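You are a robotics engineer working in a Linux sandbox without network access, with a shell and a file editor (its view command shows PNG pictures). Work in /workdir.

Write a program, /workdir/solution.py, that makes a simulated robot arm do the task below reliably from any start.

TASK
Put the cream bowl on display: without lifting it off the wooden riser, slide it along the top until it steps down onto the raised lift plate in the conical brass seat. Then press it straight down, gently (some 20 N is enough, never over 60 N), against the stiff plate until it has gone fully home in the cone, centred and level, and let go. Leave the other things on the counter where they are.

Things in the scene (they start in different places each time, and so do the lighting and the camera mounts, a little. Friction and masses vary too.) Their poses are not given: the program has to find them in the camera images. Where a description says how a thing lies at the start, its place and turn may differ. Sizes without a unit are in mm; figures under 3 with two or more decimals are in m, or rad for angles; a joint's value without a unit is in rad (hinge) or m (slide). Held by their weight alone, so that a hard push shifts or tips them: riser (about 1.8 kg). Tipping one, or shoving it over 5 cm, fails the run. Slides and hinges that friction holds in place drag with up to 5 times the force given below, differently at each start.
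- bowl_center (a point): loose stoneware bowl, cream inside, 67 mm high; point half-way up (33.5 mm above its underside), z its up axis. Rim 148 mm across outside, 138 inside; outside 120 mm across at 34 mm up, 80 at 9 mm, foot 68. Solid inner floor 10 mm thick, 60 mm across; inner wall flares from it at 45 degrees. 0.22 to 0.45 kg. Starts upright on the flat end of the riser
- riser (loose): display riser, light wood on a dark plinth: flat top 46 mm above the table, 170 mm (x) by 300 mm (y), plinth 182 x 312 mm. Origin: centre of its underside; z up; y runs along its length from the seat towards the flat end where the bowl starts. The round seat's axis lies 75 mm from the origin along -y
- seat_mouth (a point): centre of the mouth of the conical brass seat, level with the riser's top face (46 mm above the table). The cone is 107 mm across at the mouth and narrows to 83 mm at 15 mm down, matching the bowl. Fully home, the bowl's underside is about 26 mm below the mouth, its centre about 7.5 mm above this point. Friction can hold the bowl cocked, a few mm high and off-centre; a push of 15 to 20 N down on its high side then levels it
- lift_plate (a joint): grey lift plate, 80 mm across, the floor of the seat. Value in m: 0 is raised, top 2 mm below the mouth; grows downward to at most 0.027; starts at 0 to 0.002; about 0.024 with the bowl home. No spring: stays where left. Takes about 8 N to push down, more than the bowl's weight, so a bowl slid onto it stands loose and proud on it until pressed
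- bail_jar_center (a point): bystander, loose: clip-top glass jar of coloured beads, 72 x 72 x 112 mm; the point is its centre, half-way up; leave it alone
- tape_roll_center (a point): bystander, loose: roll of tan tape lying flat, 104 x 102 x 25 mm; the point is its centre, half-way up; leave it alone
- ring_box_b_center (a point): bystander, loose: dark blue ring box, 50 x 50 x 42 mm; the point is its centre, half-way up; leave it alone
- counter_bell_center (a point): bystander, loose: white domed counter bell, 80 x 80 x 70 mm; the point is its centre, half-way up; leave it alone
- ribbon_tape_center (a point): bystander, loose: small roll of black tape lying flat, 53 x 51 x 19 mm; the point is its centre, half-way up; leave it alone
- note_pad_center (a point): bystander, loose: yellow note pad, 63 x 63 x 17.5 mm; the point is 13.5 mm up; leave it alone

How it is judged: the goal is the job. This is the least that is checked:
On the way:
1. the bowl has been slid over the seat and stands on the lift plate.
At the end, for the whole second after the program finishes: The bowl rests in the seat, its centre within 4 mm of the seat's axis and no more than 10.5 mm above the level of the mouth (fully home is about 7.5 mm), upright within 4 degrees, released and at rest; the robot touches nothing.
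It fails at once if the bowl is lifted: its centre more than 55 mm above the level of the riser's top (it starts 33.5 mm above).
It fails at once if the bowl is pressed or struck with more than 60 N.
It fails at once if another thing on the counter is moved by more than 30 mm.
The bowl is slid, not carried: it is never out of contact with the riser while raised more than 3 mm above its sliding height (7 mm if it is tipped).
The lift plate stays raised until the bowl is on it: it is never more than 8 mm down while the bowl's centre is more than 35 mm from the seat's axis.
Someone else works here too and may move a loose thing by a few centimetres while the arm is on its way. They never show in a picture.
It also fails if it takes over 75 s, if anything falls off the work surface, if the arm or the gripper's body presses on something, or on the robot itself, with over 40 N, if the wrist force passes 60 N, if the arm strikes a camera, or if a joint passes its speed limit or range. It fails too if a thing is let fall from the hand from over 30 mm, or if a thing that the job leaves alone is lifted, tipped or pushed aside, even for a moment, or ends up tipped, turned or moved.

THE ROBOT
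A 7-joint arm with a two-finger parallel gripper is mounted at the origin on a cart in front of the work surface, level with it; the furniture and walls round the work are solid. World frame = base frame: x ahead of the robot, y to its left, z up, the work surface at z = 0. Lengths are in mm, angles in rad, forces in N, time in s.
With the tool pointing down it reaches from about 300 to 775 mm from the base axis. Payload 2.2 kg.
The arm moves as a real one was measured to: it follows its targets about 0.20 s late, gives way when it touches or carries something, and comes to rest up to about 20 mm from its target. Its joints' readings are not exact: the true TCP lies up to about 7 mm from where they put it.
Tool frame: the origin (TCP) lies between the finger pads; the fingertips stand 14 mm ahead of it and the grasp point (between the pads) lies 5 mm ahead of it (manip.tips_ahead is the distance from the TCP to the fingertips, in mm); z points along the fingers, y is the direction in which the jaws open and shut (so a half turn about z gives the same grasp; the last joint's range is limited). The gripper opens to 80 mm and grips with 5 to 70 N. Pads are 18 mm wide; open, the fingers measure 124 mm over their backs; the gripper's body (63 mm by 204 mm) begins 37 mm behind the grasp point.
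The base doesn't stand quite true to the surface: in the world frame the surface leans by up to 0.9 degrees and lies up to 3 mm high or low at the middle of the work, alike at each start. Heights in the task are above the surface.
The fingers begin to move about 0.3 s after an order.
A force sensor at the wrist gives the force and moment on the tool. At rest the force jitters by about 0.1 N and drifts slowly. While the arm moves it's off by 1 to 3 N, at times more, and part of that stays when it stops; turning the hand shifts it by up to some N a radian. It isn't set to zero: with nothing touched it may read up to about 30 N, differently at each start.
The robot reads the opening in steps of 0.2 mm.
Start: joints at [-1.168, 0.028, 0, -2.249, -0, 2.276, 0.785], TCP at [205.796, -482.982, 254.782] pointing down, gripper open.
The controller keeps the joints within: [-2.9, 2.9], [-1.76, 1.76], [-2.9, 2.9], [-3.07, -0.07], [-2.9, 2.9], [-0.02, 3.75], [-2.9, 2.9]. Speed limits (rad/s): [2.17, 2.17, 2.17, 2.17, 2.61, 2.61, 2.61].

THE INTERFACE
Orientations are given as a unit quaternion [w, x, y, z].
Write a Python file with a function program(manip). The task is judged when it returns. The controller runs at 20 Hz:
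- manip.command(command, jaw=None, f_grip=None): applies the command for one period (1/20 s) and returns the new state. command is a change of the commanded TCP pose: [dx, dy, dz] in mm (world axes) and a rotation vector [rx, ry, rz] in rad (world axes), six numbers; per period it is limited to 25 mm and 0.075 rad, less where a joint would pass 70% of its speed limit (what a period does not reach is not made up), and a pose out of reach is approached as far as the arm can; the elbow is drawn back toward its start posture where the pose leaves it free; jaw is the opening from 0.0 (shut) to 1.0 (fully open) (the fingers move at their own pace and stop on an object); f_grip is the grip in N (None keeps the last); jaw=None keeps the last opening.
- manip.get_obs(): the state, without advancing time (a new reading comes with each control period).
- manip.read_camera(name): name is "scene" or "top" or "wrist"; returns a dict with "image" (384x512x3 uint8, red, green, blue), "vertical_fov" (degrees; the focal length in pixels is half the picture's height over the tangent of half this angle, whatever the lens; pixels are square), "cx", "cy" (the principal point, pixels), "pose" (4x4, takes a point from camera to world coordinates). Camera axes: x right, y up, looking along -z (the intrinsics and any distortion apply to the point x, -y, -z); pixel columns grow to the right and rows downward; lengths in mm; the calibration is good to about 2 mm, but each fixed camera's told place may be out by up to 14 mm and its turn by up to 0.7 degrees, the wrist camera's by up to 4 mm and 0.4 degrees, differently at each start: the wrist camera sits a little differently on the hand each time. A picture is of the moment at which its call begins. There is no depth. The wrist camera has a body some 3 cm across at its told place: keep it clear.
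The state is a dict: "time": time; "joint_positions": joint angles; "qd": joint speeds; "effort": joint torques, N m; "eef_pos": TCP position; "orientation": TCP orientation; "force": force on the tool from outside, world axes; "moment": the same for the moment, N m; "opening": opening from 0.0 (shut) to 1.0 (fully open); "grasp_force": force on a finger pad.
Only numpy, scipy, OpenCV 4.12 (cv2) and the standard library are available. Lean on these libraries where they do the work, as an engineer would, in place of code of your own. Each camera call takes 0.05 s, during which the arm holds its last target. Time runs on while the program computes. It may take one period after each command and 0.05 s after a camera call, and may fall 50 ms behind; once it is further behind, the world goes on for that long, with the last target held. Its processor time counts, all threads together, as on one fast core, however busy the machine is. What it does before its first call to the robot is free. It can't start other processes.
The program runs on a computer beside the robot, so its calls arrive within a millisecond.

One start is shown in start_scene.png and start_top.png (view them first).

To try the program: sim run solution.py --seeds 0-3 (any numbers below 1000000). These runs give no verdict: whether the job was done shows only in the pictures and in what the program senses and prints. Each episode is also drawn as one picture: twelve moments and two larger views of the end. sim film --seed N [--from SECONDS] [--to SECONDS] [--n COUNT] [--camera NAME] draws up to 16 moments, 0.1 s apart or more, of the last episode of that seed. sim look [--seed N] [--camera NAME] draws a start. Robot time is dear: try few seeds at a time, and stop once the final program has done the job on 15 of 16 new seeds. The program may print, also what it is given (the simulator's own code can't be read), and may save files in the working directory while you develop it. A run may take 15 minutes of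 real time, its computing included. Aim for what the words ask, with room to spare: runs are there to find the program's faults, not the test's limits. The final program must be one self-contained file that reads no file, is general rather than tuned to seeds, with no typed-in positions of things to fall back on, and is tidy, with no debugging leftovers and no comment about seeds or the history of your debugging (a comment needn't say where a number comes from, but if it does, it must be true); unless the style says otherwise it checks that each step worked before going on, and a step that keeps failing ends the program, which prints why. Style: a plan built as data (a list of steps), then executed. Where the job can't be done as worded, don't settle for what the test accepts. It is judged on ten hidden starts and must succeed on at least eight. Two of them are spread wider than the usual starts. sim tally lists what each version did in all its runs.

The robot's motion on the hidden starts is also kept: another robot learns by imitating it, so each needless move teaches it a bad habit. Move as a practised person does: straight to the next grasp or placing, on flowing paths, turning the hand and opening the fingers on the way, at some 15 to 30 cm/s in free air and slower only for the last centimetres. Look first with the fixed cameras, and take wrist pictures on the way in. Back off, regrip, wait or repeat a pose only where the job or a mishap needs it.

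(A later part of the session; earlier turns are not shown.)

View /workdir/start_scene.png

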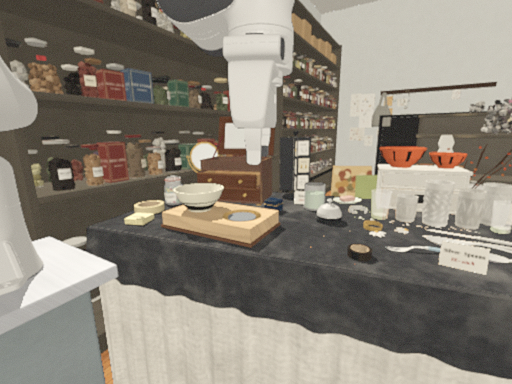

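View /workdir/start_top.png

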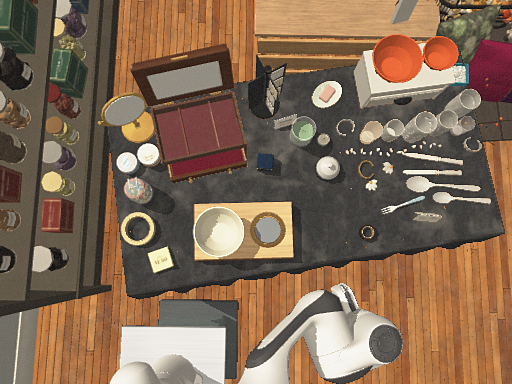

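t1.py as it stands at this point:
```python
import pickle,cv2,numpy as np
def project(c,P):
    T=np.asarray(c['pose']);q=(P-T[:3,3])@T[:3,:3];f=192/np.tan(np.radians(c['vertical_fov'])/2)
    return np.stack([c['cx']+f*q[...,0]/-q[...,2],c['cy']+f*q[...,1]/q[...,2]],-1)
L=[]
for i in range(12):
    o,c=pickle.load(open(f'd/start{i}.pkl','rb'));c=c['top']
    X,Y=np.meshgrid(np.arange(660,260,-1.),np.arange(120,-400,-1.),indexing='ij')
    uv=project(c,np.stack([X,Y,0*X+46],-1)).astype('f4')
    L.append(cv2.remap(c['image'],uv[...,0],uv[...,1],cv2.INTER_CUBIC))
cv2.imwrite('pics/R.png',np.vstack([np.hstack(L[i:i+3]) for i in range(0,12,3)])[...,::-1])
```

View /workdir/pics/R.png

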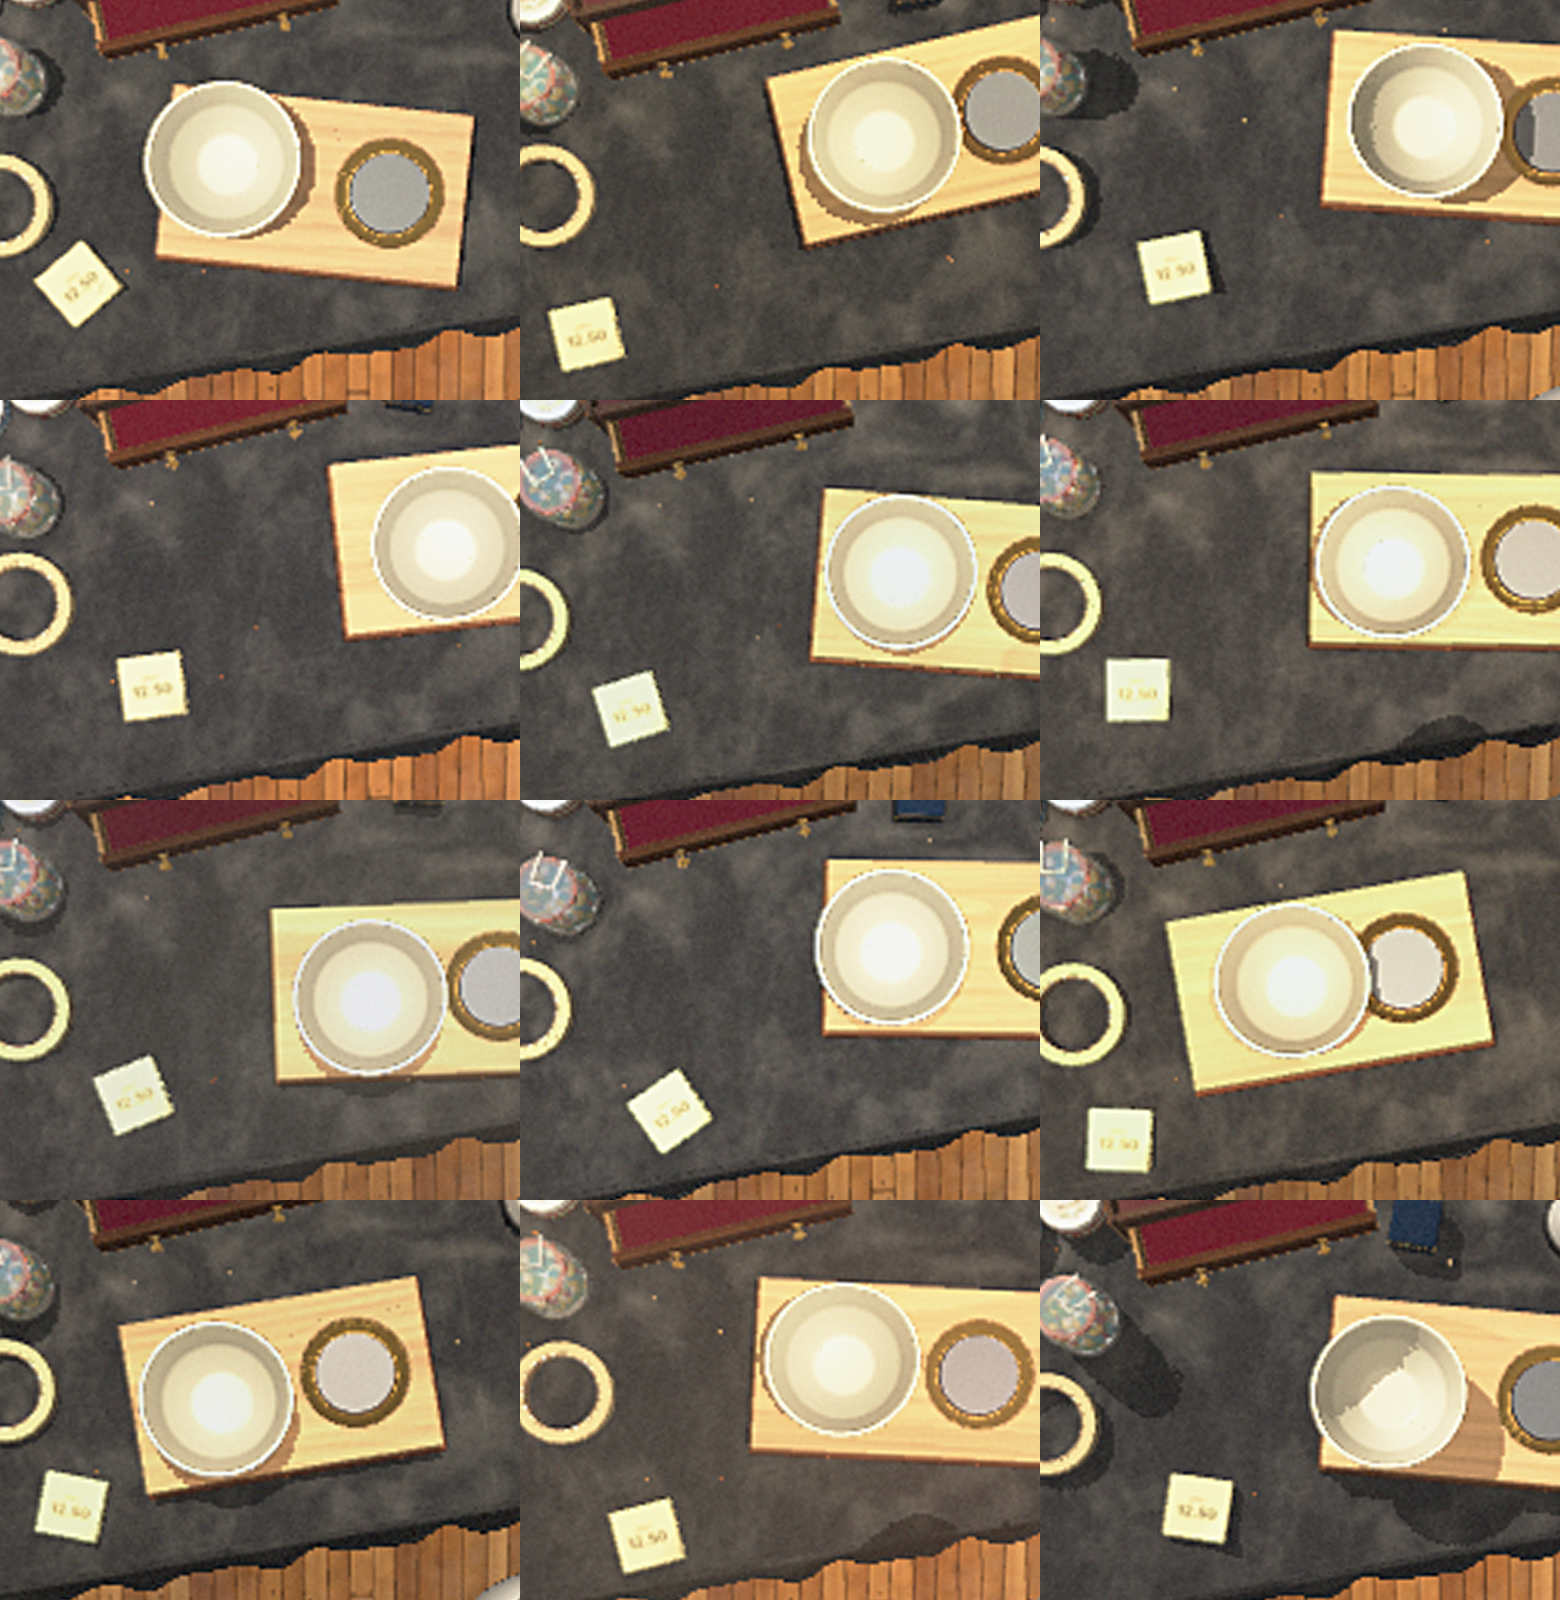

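```bash
cd /workdir; cat > vis.py <<'E'
import numpy as np, cv2
def project(c,P):
    T=np.asarray(c['pose']);q=(P-T[:3,3])@T[:3,:3];f=192/np.tan(np.radians(c['vertical_fov'])/2)
    return np.stack([c['cx']+f*q[...,0]/-q[...,2],c['cy']+f*q[...,1]/q[...,2]],-1)
def plan_view(c,lo,hi,z,res):
    n=np.ceil((np.array(hi)-lo)/res).astype(int)
    px=np.array([[0,0],[n[0],0],n,[0,n[1]]],float)
    uv=project(c,np.c_[lo+px*res,np.full(4,z)])
    H=cv2.getPerspectiveTransform(px.astype('f4'),uv.astype('f4'))
    return cv2.warpPerspective(c['image'],H,tuple(int(k) for k in n),flags=cv2.INTER_LINEAR|cv2.WARP_INVERSE_MAP,borderMode=cv2.BORDER_REPLICATE).astype('f4')
def ring(ch,r):
    g=cv2.GaussianBlur(ch,(0,0),0.7)
    gx,gy=cv2.Sobel(g,-1,1,0)/8,cv2.Sobel(g,-1,0,1)/8
    m=np.hypot(gx,gy)+4
    n=int(r+3);y,x=np.mgrid[-n:n+1,-n:n+1].astype('f4');d=np.hypot(x,y)+1e-6
    w=np.exp(-.5*((d-r)/.7)**2);w/=w.sum()*d
    return cv2.filter2D(gx/m,-1,w*x,borderType=0)+cv2.filter2D(gy/m,-1,w*y,borderType=0)
def coarse(c,lo=np.array([250.,-650]),hi=(800,350),res=3.):
    a=plan_view(c,lo,hi,113,res);b=plan_view(c,lo,hi,46,res)
    sb=-ring(a[...,2],75/res); ss=(ring(b[...,0],53.5/res)-ring(b[...,2],40/res))/2
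    out=[]
    for s in(sb,ss):
        _,v,_,p=cv2.minMaxLoc(s);s=s.copy();cv2.circle(s,p,10,0,-1)
        out.append((lo+np.array(p)*res,round(v,2),round(float(s.max()),2)))
    return out
if __name__=='__main__':
    import pickle,time
    for i in range(12):
        o,c=pickle.load(open(f'd/start{i}.pkl','rb'));t=time.process_time();r=coarse(c['top']);print(r,np.linalg.norm(r[0][0]-r[1][0]),time.process_time()-t)
E
python3 vis.py
cat vis.py | sed '/^if __name__/,$d' > e1.py; cat >> e1.py <<'E'
import pickle
from scipy.spatial.transform import Rotation as R
def program(m):
    o=m.get_obs();top=m.read_camera('top')
    (b,_,_),(s,_,_)=coarse(top)
    log=[];pics=[]
    p=o['eef_pos'].copy();r=R.from_quat(o['orientation'],scalar_first=True)
    d=b-s;yaw=np.arctan2(d[1],d[0])-np.pi/2
    rg=R.from_euler('z',yaw)*R.from_euler('x',np.pi)
    def go(g,rg,T,hold,every=4):
        nonlocal p,r
        p0,r0=p.copy(),r;w=(rg*r0.inv()).as_rotvec();t0=m.get_obs()['time'];k=0
        while True:
            t=m.get_obs()['time']-t0+.05
            if t>T+hold:break
            u=min(t/T,1);u=u**3*(10-15*u+6*u*u)
            pn=p0+(g-p0)*u;rn=R.from_rotvec(w*u)*r0
            st=np.clip(pn-p,-25,25)*min(1,24/max(np.linalg.norm(pn-p),1e-6));dr=(rn*r.inv()).as_rotvec();dr*=min(1,.07/max(np.linalg.norm(dr),1e-9))
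            o=m.command(np.r_[st,dr]);p=p+st;r=R.from_rotvec(dr)*r
            log.append((o,p.copy(),r.as_quat()));k+=1
            if k%every==0:pics.append((o['time'],m.read_camera('wrist')))
    go(np.r_[b,215],rg,3.0,1.)
    go(np.r_[b,150],rg,1.0,1.)
    go(np.r_[s,150],rg,1.5,1.)
    pickle.dump((log,pics,b,s),open('d/e1_%d.pkl'%b[0],'wb'));print(b,s)
E
sim run e1.py --seeds 0; ls d pics
```

```text
[(array([ 496., -110.]), 0.8, 0.42), (array([ 466., -269.]), 0.86, 0.43)] 161.8054387219416 0.033510082
[(array([ 520., -245.]), 0.74, 0.34), (array([ 550., -365.]), 0.79, 0.39)] 123.69316876852982 0.026858627999999996
[(array([ 532., -263.]), 0.73, 0.43), (array([ 529., -395.]), 0.8, 0.44)] 132.03408650799233 0.025508301999999983
[(array([ 508., -323.]), 0.57, 0.45), (array([ 535., -443.]), 0.75, 0.37)] 123.0 0.02637029600000007
[(array([ 484., -260.]), 0.72, 0.42), (array([ 469., -401.]), 0.88, 0.37)] 141.7956275771577 0.024003326999999963
[(array([ 490., -233.]), 0.7, 0.36), (array([ 499., -374.]), 0.88, 0.36)] 141.28694207179942 0.029341791999999978
[(array([ 460., -251.]), 0.68, 0.36), (array([ 475., -380.]), 0.86, 0.36)] 129.86916493148019 0.039167187999999964
[(array([ 508., -251.]), 0.73, 0.43), (array([ 511., -410.]), 0.89, 0.38)] 159.02829936838285 0.03878885099999996
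[(array([ 472., -137.]), 0.66, 0.4), (array([ 490., -242.]), 0.73, 0.37)] 106.53168542738823 0.038821237999999925
[(array([ 457., -104.]), 0.73, 0.43), (array([ 487., -236.]), 0.88, 0.4)] 135.36617007214173 0.036518209000000024
[(array([ 496., -206.]), 0.74, 0.37), (array([ 484., -338.]), 0.85, 0.39)] 132.54433220624713 0.03799417100000002
[(array([ 463., -230.]), 0.78, 0.43), (array([ 460., -392.]), 0.85, 0.38)] 162.02777539668932 0.038278773000000044
seed 0: ran (9.85 s)
  peaks (forces smoothed over 0.04 s; joint_speed as a share of its limit): {'wrist_N': 1.32, 'joint_speed': 0.19}
  printed:
    [ 496. -110.] [ 466. -269.]
seed 0 drawn, picture: /workdir/pics/film_15_0.png
1 run
d:
e1_496.pkl
start0.pkl
start1.pkl
start10.pkl
start11.pkl
start2.pkl
start3.pkl
start4.pkl
start5.pkl
start6.pkl
start7.pkl
start8.pkl
start9.pkl

pics:
R.png
S.png
T.png
film_15_0.png
```

```bash
cd /workdir; cat > t2.py <<'E'
import pickle,cv2,numpy as np
from vis import *
from scipy.spatial.transform import Rotation as R
np.set_printoptions(precision=1,suppress=True,linewidth=160)
log,pics,b,s=pickle.load(open('d/e1_496.pkl','rb'))
for o,p,q in log[::3]:
    print('%.2f'%o['time'],p,o['eef_pos']-p,np.degrees((R.from_quat(o['orientation'],scalar_first=True)*R.from_quat(q).inv()).as_rotvec()),o['force'])
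L=[]
for k in [4,6,7,8,9,10,14,18,22,25,28,32]:
    t,c=pics[k];im=c['image'].copy();cv2.putText(im,'%.2f'%t,(5,20),0,.7,(255,0,0),2);L.append(im)
cv2.imwrite('pics/W.png',np.vstack([np.hstack(L[i:i+3]) for i in range(0,12,3)])[...,::-1])
E
python3 t2.py; python3 -c "import matplotlib"
```

View /workdir/pics/W.png

View /workdir/pics/film_15_0.png

```text
0.10 [ 205.3 -481.8  251. ] [-0. -0. -0.] [-0.  0. -0.] [  3.4   6.2 -10.5]
0.25 [ 206.1 -480.8  250.9] [-0.8 -1.   0.1] [ 0.   0.  -0.1] [  3.3   6.1 -10.5]
0.45 [ 210.9 -474.7  250.3] [-5.4 -7.   0.6] [ 0.   0.  -1.1] [  3.3   6.  -10.2]
0.65 [ 222.2 -460.3  248.9] [-11.6 -16.9  -0.3] [ 0.3  0.1 -2.5] [  2.6   6.6 -10.1]
0.85 [ 240.7 -436.5  246.6] [-16.3 -27.3  -2.6] [ 0.9  0.5 -4.1] [  3.2   5.6 -10.5]
1.00 [ 259.3 -412.7  244.3] [-20.4 -35.2  -2.4] [ 1.2  0.7 -5.3] [  2.3   6.1 -11.2]
1.20 [ 289.3 -374.3  240.6] [-24.8 -43.2  -1.1] [ 1.2  1.  -6.5] [  2.3   6.7 -10.8]
1.40 [ 323.6 -330.5  236.4] [-27.7 -47.3  -0.1] [ 0.9  1.4 -7.1] [  1.2   7.9 -11.1]
1.60 [ 356.3 -288.7  232.3] [-25.8 -43.6   0.2] [ 0.6  1.4 -7.2] [  1.1   8.2 -10.4]
1.75 [ 386.6 -250.   228.6] [-31.  -48.    1.3] [ 0.5  1.4 -7.3] [ -0.9   6.6 -11. ]
1.95 [ 420.  -207.3  224.4] [-30.6 -42.9   2.5] [ 0.2  1.3 -6.7] [ -0.2   5.4 -11.3]
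2.15 [ 448.6 -170.6  220.9] [-31.1 -33.8   4.9] [-0.3  1.  -5.6] [ -2.8   6.5 -11.1]
2.35 [ 470.8 -142.2  218.1] [-29.3 -23.5   4.7] [-0.2  0.7 -4.4] [ -2.1   5.9 -11.2]
2.50 [ 482.7 -127.1  216.7] [-26.  -17.5   4.1] [ 0.2  0.5 -3.8] [ -3.6   4.8 -11. ]
2.70 [ 492.2 -114.9  215.5] [-19.1  -9.8   2.8] [ 0.4  0.5 -2.4] [ -3.6   5.  -11.3]
2.90 [ 495.7 -110.4  215. ] [-12.2  -2.4   1.2] [ 0.5  0.5 -1.1] [ -3.1   4.1 -10.5]
3.10 [ 496. -110.  215.] [-8.   1.8  0.2] [ 0.6  0.5 -0.4] [ -3.2   4.7 -10.7]
3.25 [ 496. -110.  215.] [-7.2  1.9 -0. ] [ 0.6  0.5 -0.4] [ -3.5   4.  -10.6]
3.45 [ 496. -110.  215.] [-7.1  1.2 -0. ] [ 0.6  0.5 -0.5] [ -3.8   4.1 -10.6]
3.65 [ 496. -110.  215.] [-7.   1.2 -0.1] [ 0.6  0.5 -0.5] [ -3.9   4.2 -10.6]
3.85 [ 496. -110.  215.] [-7.   1.2 -0.1] [ 0.5  0.5 -0.5] [ -3.9   4.2 -10.6]
4.00 [ 496. -110.  215.] [-7.   1.2 -0.1] [ 0.5  0.5 -0.5] [ -4.1   4.3 -10.7]
4.20 [ 496.  -110.   213.3] [-7.   1.1  1.6] [ 0.5  0.5 -0.5] [ -3.9   4.3 -10.5]
4.40 [ 496.  -110.   199.7] [-7.   1.2 13.8] [ 0.5  0.6 -0.5] [ -4.4   4.3 -10.4]
4.60 [ 496.  -110.   176.4] [-4.6  0.7 26.6] [ 0.6  0.4 -0.3] [ -3.4   4.5 -10.3]
4.75 [ 496.  -110.   160.6] [-3.6 -0.  26.6] [0.7 0.4 0. ] [-4.   3.3 -9.7]
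4.95 [ 496.  -110.   150.6] [-3.7 -0.5 12.8] [0.9 0.7 0.3] [ -3.6   4.3 -10.9]
5.15 [ 496. -110.  150.] [-3.4 -0.4  0.8] [1.  0.8 0.3] [ -4.6   3.8 -11.4]
5.35 [ 496. -110.  150.] [-3.2 -0.3 -0.4] [0.9 0.8 0.3] [-3.8  4.2 -9.9]
5.50 [ 496. -110.  150.] [-3.1 -0.3 -0.5] [0.9 0.7 0.4] [ -4.1   4.  -10.6]
5.70 [ 496. -110.  150.] [-3.1 -0.4 -0.6] [0.8 0.8 0.4] [ -4.1   4.1 -10.3]
5.90 [ 496. -110.  150.] [-3.1 -0.6 -0.7] [0.7 0.8 0.4] [ -3.9   4.  -10.3]
6.10 [ 496.  -110.1  150. ] [-3.1 -0.6 -0.8] [0.6 0.8 0.4] [ -3.9   4.4 -10.3]
6.25 [ 495.4 -113.1  150. ] [-2.6  2.2 -0.9] [0.6 0.8 0.4] [ -4.    4.2 -10.5]
6.45 [ 492.3 -129.4  150. ] [-0.2 15.4 -0.9] [0.5 0.8 0.1] [ -3.7   5.1 -10.6]
6.65 [ 486.5 -160.5  150. ] [ 2.1 32.  -1.2] [ 0.2  0.9 -0.6] [ -3.1   4.8 -10.8]
6.85 [ 479.1 -199.4  150. ] [ 2.  40.3 -0.3] [-0.1  0.8 -0.6] [-2.7  3.8 -9.7]
7.00 [ 473.8 -227.4  150. ] [ 0.7 39.1  1.4] [-0.4  0.6 -0.6] [ -3.8   4.6 -10.3]
7.20 [ 468.6 -255.2  150. ] [-2.  28.3  2. ] [-0.7  0.3 -0.6] [ -4.1   4.4 -10.6]
7.40 [ 466.3 -267.6  150. ] [-4.3 13.2  1. ] [-0.8  0.  -0.6] [ -4.    3.8 -10. ]
7.60 [ 466. -269.  150.] [-4.8  3.2 -0.1] [-0.8 -0.1 -0.5] [ -3.7   4.1 -11. ]
7.75 [ 466. -269.  150.] [-4.   2.1 -0.6] [-0.8 -0.1 -0.5] [ -3.7   4.4 -11. ]
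7.95 [ 466. -269.  150.] [-3.8  2.  -0.6] [-0.8 -0.1 -0.4] [ -3.4   4.8 -10.8]
8.15 [ 466. -269.  150.] [-3.8  2.  -0.5] [-0.8 -0.1 -0.4] [ -3.5   4.6 -10.7]
8.35 [ 466. -269.  150.] [-3.8  2.  -0.5] [-0.8 -0.1 -0.4] [ -3.6   4.5 -10.6]
8.50 [ 466. -269.  150.] [-3.8  2.  -0.5] [-0.8 -0.1 -0.4] [ -3.3   4.6 -10.8]
Traceback (most recent call last):
  File "<string>", line 1, in <module>
    import matplotlib
ModuleNotFoundError: No module named 'matplotlib'
```

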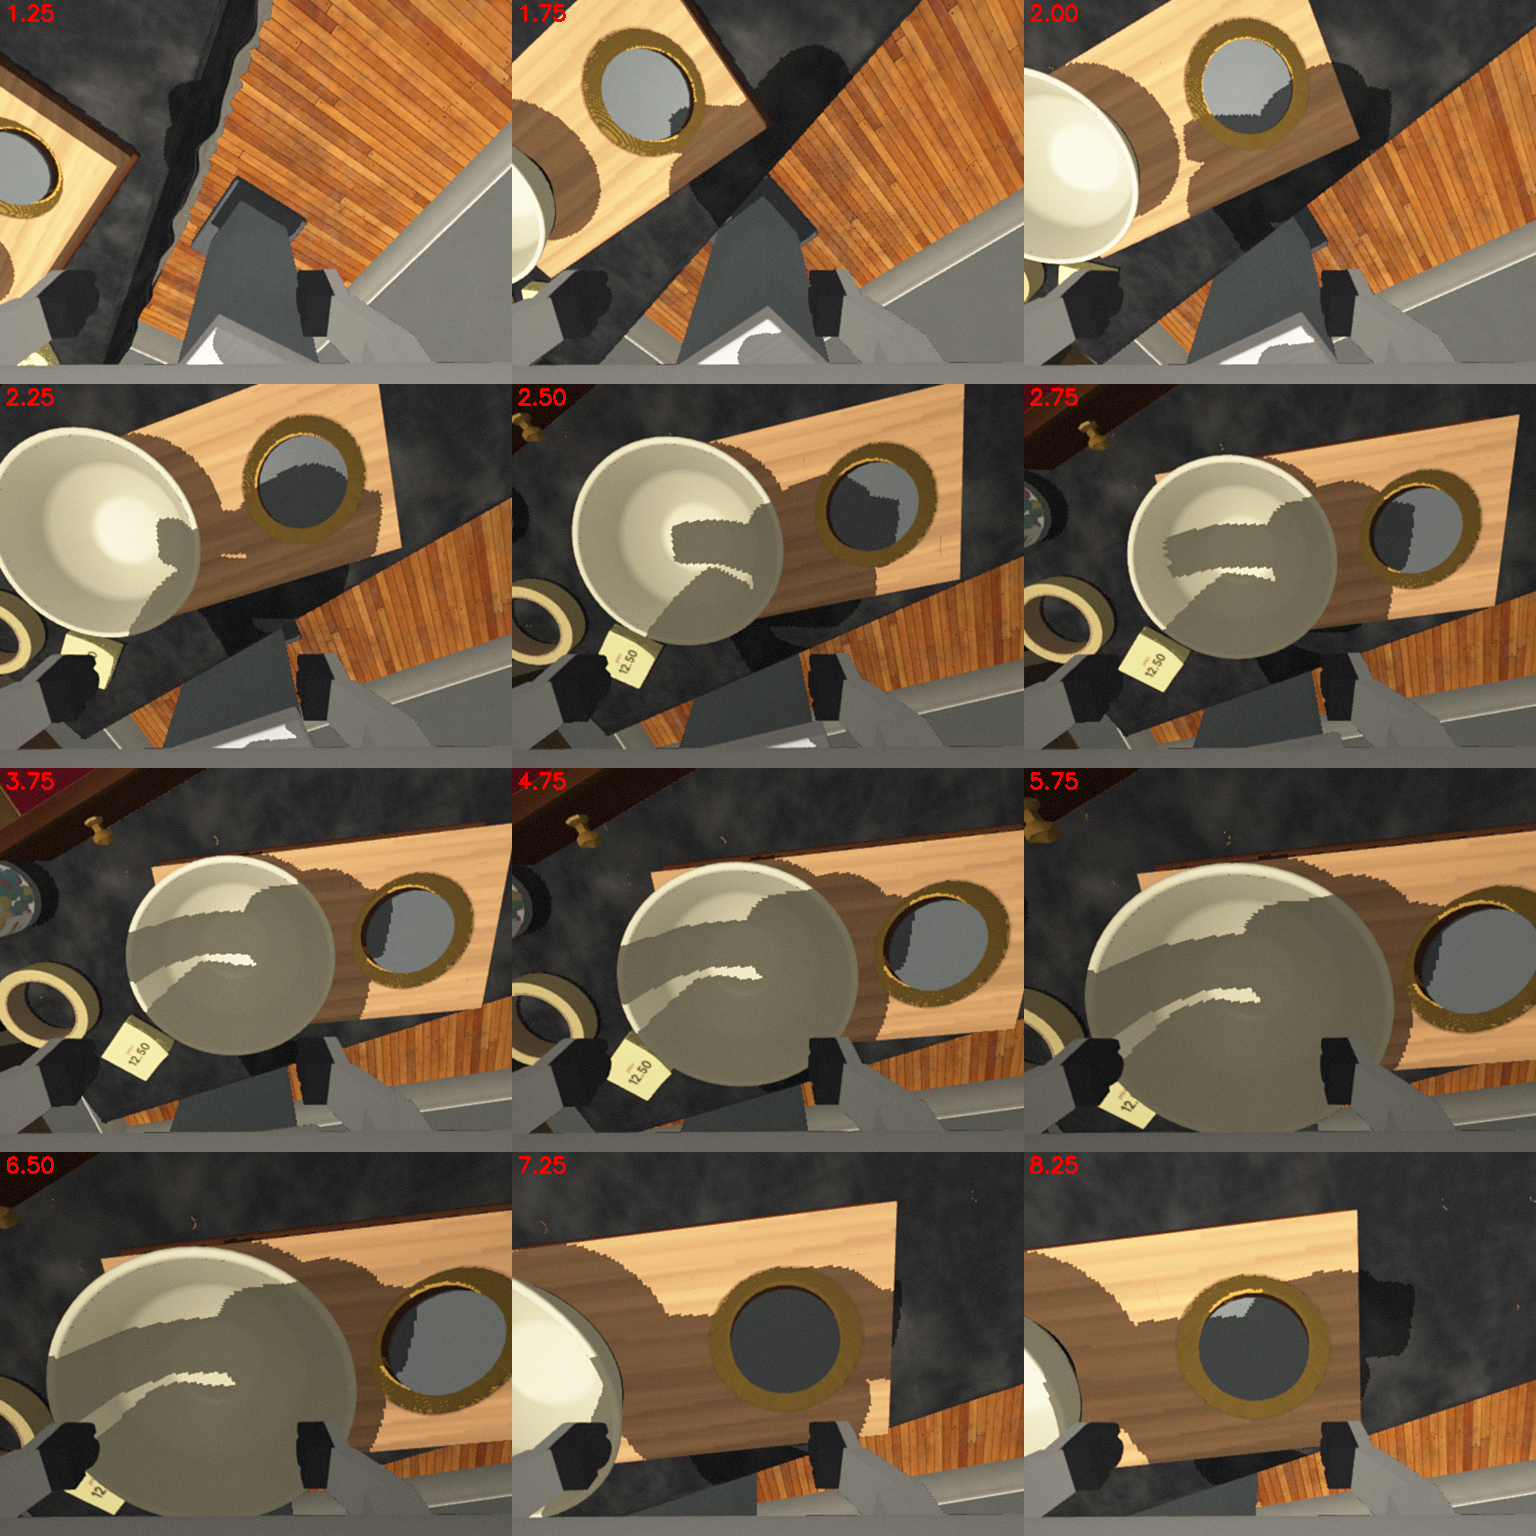

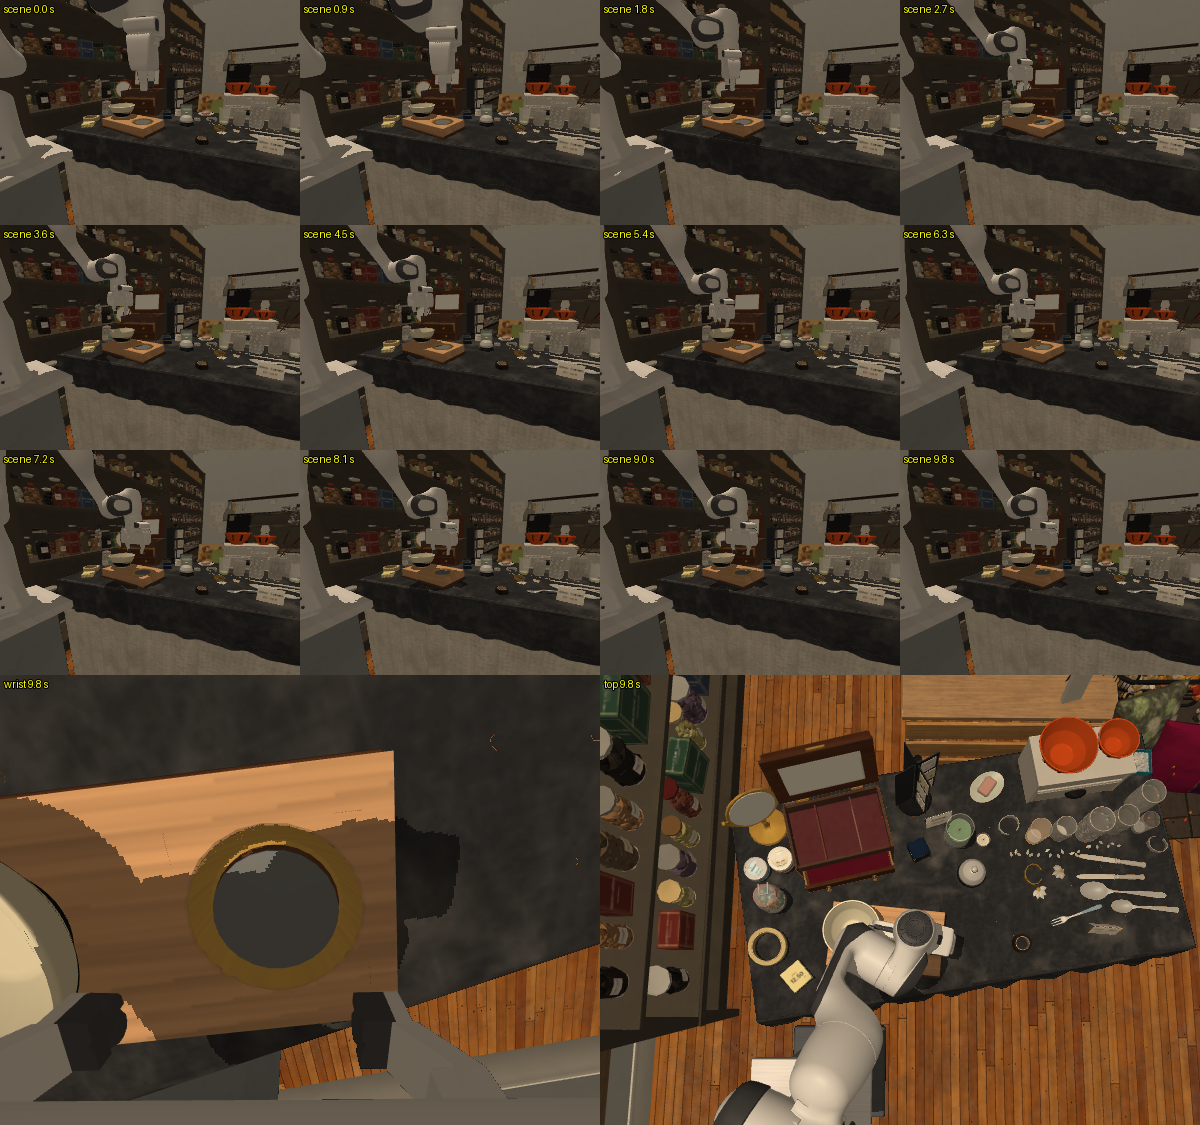

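```bash
cd /workdir; cat > t3.py <<'E'
import pickle,cv2,numpy as np,time
from vis import *
from scipy.optimize import least_squares
np.set_printoptions(precision=1,suppress=True,linewidth=160)
log,pics,b,s=pickle.load(open('d/e1_496.pkl','rb'))
A=np.linspace(0,2*np.pi,360,endpoint=False)
def polar(c,ctr,r,band,step=.25):
    rr=r+np.arange(-band,band+.01,step)
    P=ctr+np.stack([np.outer(np.cos(A),rr),np.outer(np.sin(A),rr),np.zeros((len(A),len(rr)))],-1)
    uv=project(c,P).astype('f4')
    return cv2.remap(c['image'],uv[...,0],uv[...,1],cv2.INTER_LINEAR)
L=[]
for k in (9,14,22):
    im=pics[k][1]['image'];l=np.log(im.astype('f4')+8)
    f=lambda x:cv2.cvtColor(np.clip(x,0,255).astype('u1'),cv2.COLOR_GRAY2RGB)
    L.append(np.hstack([im,f(220+150*(l[...,2]-l[...,0])),f(220+200*(l[...,2]-l[...,1]))]))
cv2.imwrite('pics/W.png',np.vstack(L)[...,::-1])
cv2.imwrite('pics/Z.png',cv2.resize(pics[14][1]['image'][60:320,100:512,::-1],None,fx=3.5,fy=3.5,interpolation=cv2.INTER_CUBIC))
E
python3 t3.py
```

View /workdir/pics/W.png

View /workdir/pics/Z.png

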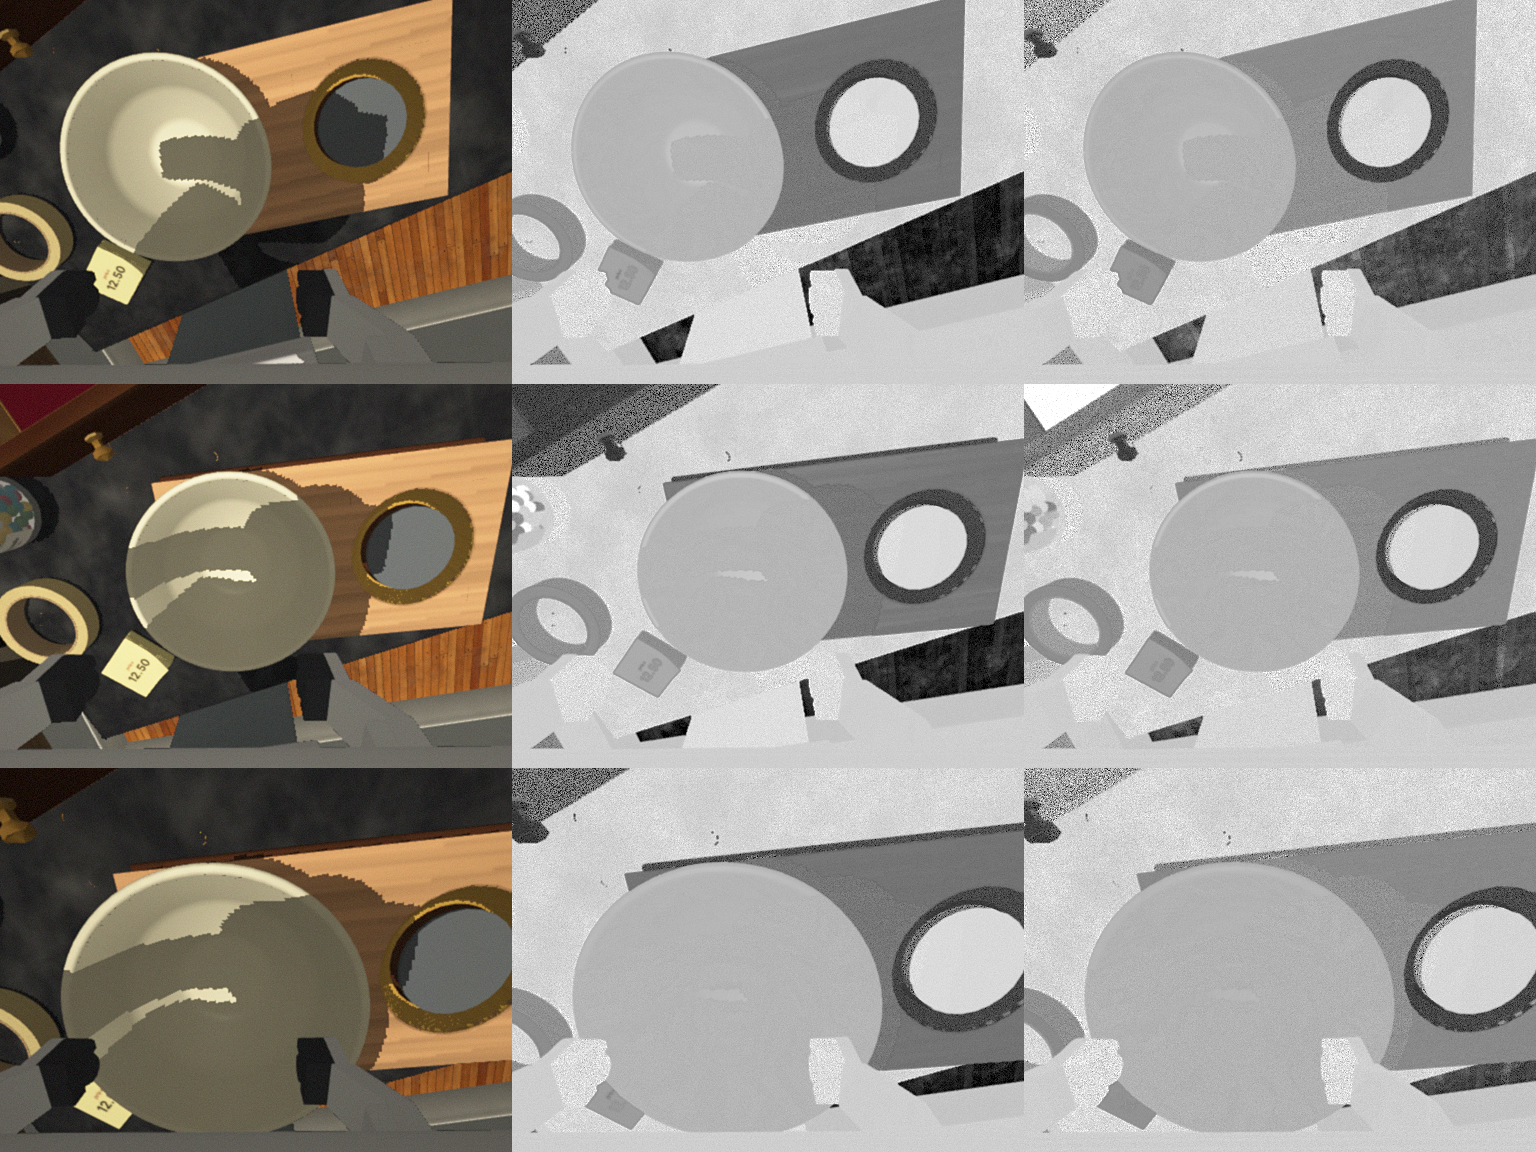

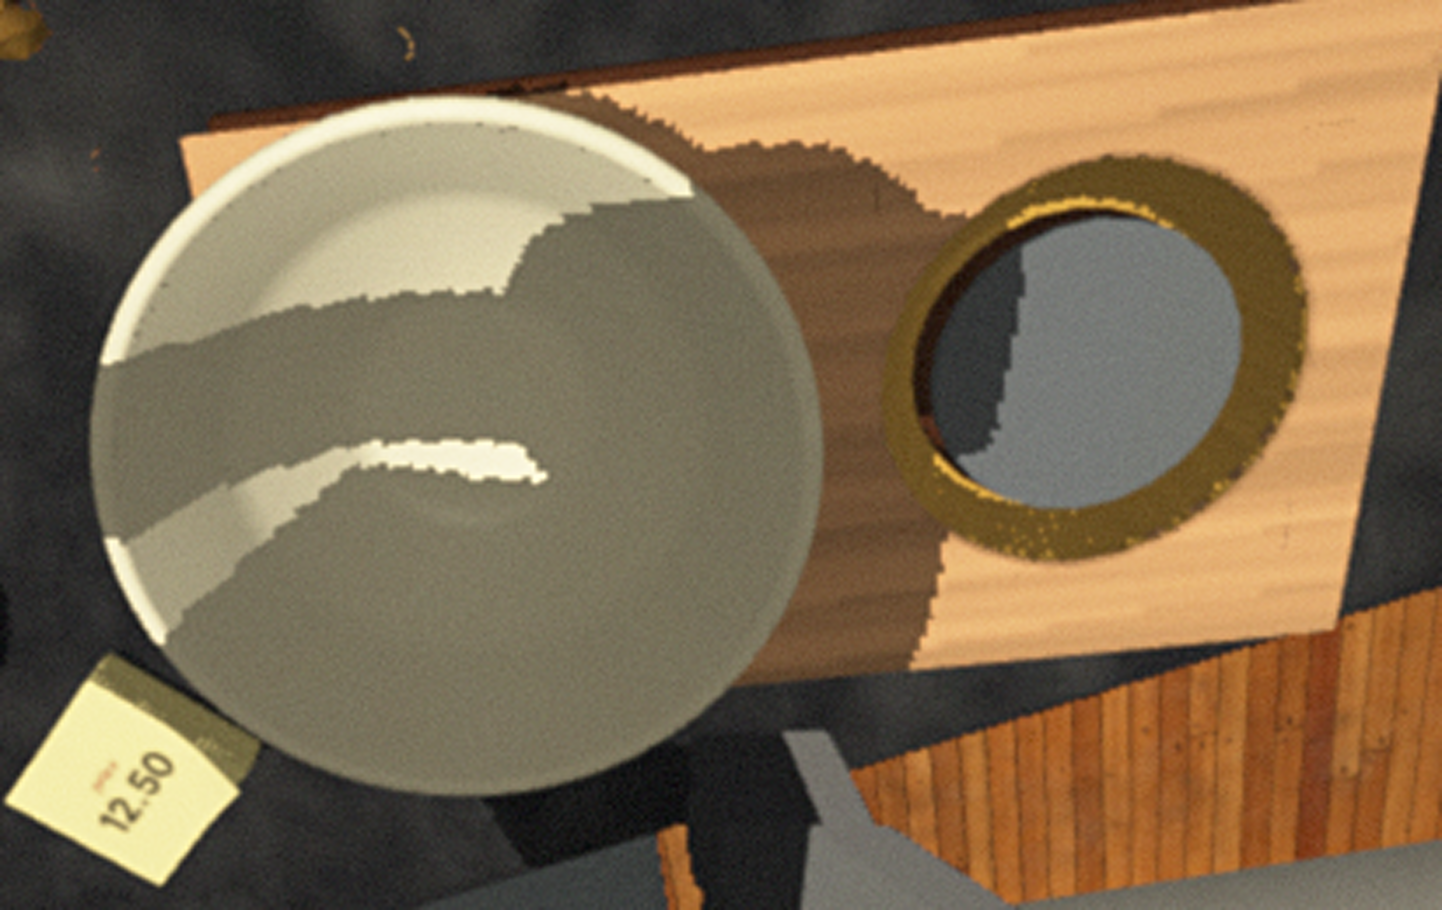

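```bash
cd /workdir; cat >> vis.py <<'E'
E
cat > t4.py <<'E'
import pickle,cv2,numpy as np,time
from vis import *
from scipy.optimize import least_squares
from scipy.ndimage import gaussian_filter
np.set_printoptions(precision=1,suppress=True,linewidth=160)
log,pics,b,s=pickle.load(open('d/e1_496.pkl','rb'))
A=np.linspace(0,2*np.pi,180,endpoint=False);U=np.c_[np.cos(A),np.sin(A),0*A]
def tint(im):
    l=cv2.log(im.astype('f4')+8);return l[...,2]-l[...,0]
def edges(c,t,ctr,r,band,sign):
    rr=r+np.arange(-band,band+.01,.25)
    uv=project(c,ctr+U[:,None]*rr[:,None]).astype('f4')
    pr=cv2.remap(t,uv[...,0],uv[...,1],cv2.INTER_LINEAR)
    g=gaussian_filter(pr,(.5,3),order=(0,1),mode=('wrap','nearest'))*4
    g=g*sign if sign else abs(g)
    k=g.argmax(1);i=np.arange(len(A))
    ok=(g[i,k]>.04)&(k>1)&(k<len(rr)-2)&((uv>2)&(uv<[509,355])).all((1,2))
    return uv[i,k][ok]
def rays(c,uv):
    f=192/np.tan(np.radians(c['vertical_fov'])/2);T=np.asarray(c['pose'])
    return T[:3,3],np.c_[(uv[:,0]-c['cx'])/f,-(uv[:,1]-c['cy'])/f,-np.ones(len(uv))]@T[:3,:3].T
def fit(c,t,ctr,r,sign,bands=(6,2.5)):
    for band in bands:
        o,d=rays(c,edges(c,t,ctr,r,band,sign))
        if len(d)<30:return None
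        f=lambda x:np.linalg.norm((o+d*((x[2]-o[2])/d[:,2:]))[:,:2]-x[:2],axis=1)-r
        ctr=least_squares(f,ctr,loss='cauchy',f_scale=band/5,max_nfev=15).x
    e=f(ctr);return ctr,int((abs(e)<.8).sum()),round(float(np.median(abs(e))),2)
for t,c in pics[5:]:
    ti=tint(c['image']);t0=time.process_time()
    out=[]
    for p,z,r,sg in((b,113,74,0),(s,46,53.5,1),(s,43,40,-1)):
        lo=p-130;res=2.
        pv=plan_view(dict(c,image=ti*150),lo,p+130,z,res)
        sc=ring(pv,r/res)
        sc=sc*sg if sg else -ring(plan_view(c,lo,p+130,z,res)[...,2],r/res)
        _,v,_,q=cv2.minMaxLoc(sc)
        out.append((round(v,2),fit(c,ti,np.r_[lo+np.array(q)*res,z],r,sg)))
    print('%.2f'%t,str(out).replace('array',''),round(time.process_time()-t0,3))
E
python3 t4.py
```

```text
1.50 [(0.19, None), (0.68, (([ 454.1, -275.4,   52.3]), 136, 0.19)), (0.89, (([ 454.3, -275.2,   48.5]), 171, 0.23))] 0.036
1.75 [(0.41, (([ 480.7, -122. ,  124.5]), 40, 0.13)), (0.76, (([ 456.7, -274.9,   52.5]), 159, 0.16)), (0.91, (([ 457.1, -274.3,   47.3]), 180, 0.23))] 0.052
2.00 [(0.47, (([ 483.7, -115.7,  117.5]), 63, 0.3)), (0.74, (([ 459. , -274.6,   52.6]), 172, 0.19)), (0.9, (([ 459.1, -274.3,   45.1]), 180, 0.0))] 0.053
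2.25 [(0.55, (([ 485. , -114.9,  117.6]), 130, 0.17)), (0.72, (([ 460.7, -274.3,   52.8]), 164, 0.2)), (0.91, (([ 460.7, -274.6,   46.3]), 180, 0.23))] 0.048
2.50 [(0.7, (([ 485.6, -114.9,  116.8]), 146, 0.46)), (0.7, (([ 462.3, -273.9,   53.3]), 161, 0.25)), (0.89, (([ 462. , -274.6,   48.2]), 180, 0.26))] 0.055
2.75 [(0.72, (([ 486.4, -114.9,  117.1]), 134, 0.42)), (0.69, (([ 463.2, -273.9,   53.5]), 159, 0.27)), (0.89, (([ 463.1, -274.1,   49.7]), 166, 0.22))] 0.036
3.00 [(0.71, (([ 485.9, -115.1,  116.3]), 141, 0.42)), (0.68, (([ 463.7, -273.9,   53.7]), 160, 0.26)), (0.89, (([ 463.7, -274. ,   49.9]), 177, 0.25))] 0.035
3.25 [(0.7, (([ 486. , -115.1,  116.4]), 131, 0.51)), (0.69, (([ 463.8, -273.9,   53.6]), 163, 0.25)), (0.89, (([ 463.8, -273.9,   50. ]), 167, 0.22))] 0.035
3.50 [(0.7, (([ 486. , -115. ,  116.4]), 140, 0.45)), (0.68, (([ 464. , -273.9,   53.7]), 162, 0.27)), (0.89, (([ 463.8, -274. ,   49.9]), 178, 0.23))] 0.033
3.75 [(0.71, (([ 486. , -115.1,  116.3]), 144, 0.46)), (0.68, (([ 463.9, -273.8,   53.7]), 163, 0.23)), (0.89, (([ 463.7, -274.1,   49.8]), 178, 0.25))] 0.033
4.00 [(0.7, (([ 486.1, -115. ,  116.3]), 140, 0.5)), (0.68, (([ 463.9, -273.9,   53.5]), 154, 0.28)), (0.89, (([ 463.8, -273.9,   50. ]), 174, 0.25))] 0.042
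4.25 [(0.71, (([ 486. , -114.9,  116.3]), 136, 0.45)), (0.68, (([ 463.9, -273.8,   53.7]), 160, 0.23)), (0.89, (([ 463.8, -273.9,   50.1]), 175, 0.24))] 0.044
4.50 [(0.7, (([ 486. , -115. ,  116.3]), 142, 0.41)), (0.68, (([ 463.8, -273.8,   53.4]), 154, 0.25)), (0.89, (([ 463.9, -273.8,   49.9]), 176, 0.23))] 0.047
4.75 [(0.59, (([ 486.2, -115.2,  116.6]), 132, 0.38)), (0.66, (([ 464.1, -273.3,   53.2]), 155, 0.25)), (0.89, (([ 464.2, -273.2,   49.8]), 165, 0.2))] 0.055
5.00 [(0.47, (([ 486.3, -114.8,  116. ]), 115, 0.52)), (0.55, (([ 464.1, -273. ,   52.1]), 117, 0.21)), (0.88, (([ 464.3, -272.7,   49.2]), 166, 0.27))] 0.052
5.25 [(0.37, (([ 486.3, -114.3,  115.4]), 103, 0.44)), (0.51, (([ 464.2, -272.8,   51.9]), 113, 0.25)), (0.76, (([ 464.3, -272.5,   48.9]), 136, 0.26))] 0.051
5.50 [(0.38, (([ 486.4, -114.3,  115.3]), 118, 0.43)), (0.48, (([ 464.1, -272.9,   51.8]), 114, 0.16)), (0.77, (([ 464.4, -272.6,   48.9]), 134, 0.31))] 0.052
5.75 [(0.37, (([ 486.4, -114.4,  115.4]), 118, 0.44)), (0.51, (([ 464.2, -272.7,   52. ]), 117, 0.23)), (0.78, (([ 464.5, -272.5,   49.1]), 135, 0.35))] 0.049
6.00 [(0.37, (([ 486.4, -114.3,  115.4]), 115, 0.48)), (0.51, (([ 464.2, -272.7,   52.1]), 115, 0.22)), (0.8, None)] 0.047
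6.25 [(0.36, (([ 486.4, -114.3,  115.4]), 111, 0.44)), (0.49, (([ 464.1, -272.8,   51.9]), 116, 0.2)), (0.8, (([ 464.4, -272.4,   49. ]), 138, 0.32))] 0.053
6.50 [(0.36, (([ 486.3, -114.3,  115.5]), 102, 0.55)), (0.56, (([ 464. , -272.9,   52. ]), 119, 0.19)), (0.88, (([ 464.1, -272.7,   48.9]), 160, 0.27))] 0.047
6.75 [(0.31, (([ 486.3, -114.4,  116. ]), 92, 0.28)), (0.63, (([ 463.5, -273.2,   52.3]), 158, 0.25)), (0.88, (([ 463.2, -273.5,   48.3]), 170, 0.23))] 0.031
7.00 [(0.34, (([ 485.9, -115. ,  116.6]), 72, 0.18)), (0.67, (([ 462.1, -274.1,   51.9]), 155, 0.22)), (0.9, (([ 461.2, -274.5,   46.3]), 180, 0.24))] 0.03
7.25 [(0.35, (([ 487.8, -118.8,  119.9]), 28, 0.22)), (0.7, (([ 460.8, -274.7,   51.9]), 160, 0.12)), (0.9, (([ 459.9, -274.8,   45.6]), 180, 0.23))] 0.036
7.50 [(0.27, None), (0.71, (([ 460.1, -275.1,   51.8]), 156, 0.2)), (0.91, (([ 459.3, -274.9,   45.7]), 180, 0.24))] 0.028
7.75 [(0.25, None), (0.72, (([ 460. , -275.3,   51.8]), 157, 0.16)), (0.91, (([ 459.2, -275. ,   45.7]), 180, 0.23))] 0.027
8.00 [(0.24, None), (0.72, (([ 460. , -275.3,   51.7]), 156, 0.16)), (0.91, (([ 459.2, -275. ,   45.6]), 180, 0.24))] 0.026
8.25 [(0.24, None), (0.72, (([ 460. , -275.3,   51.7]), 152, 0.19)), (0.91, (([ 459.2, -275. ,   45.7]), 180, 0.21))] 0.028
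8.50 [(0.24, None), (0.71, (([ 460. , -275.3,   51.7]), 157, 0.14)), (0.91, (([ 459.2, -275. ,   45.6]), 180, 0.24))] 0.026
```

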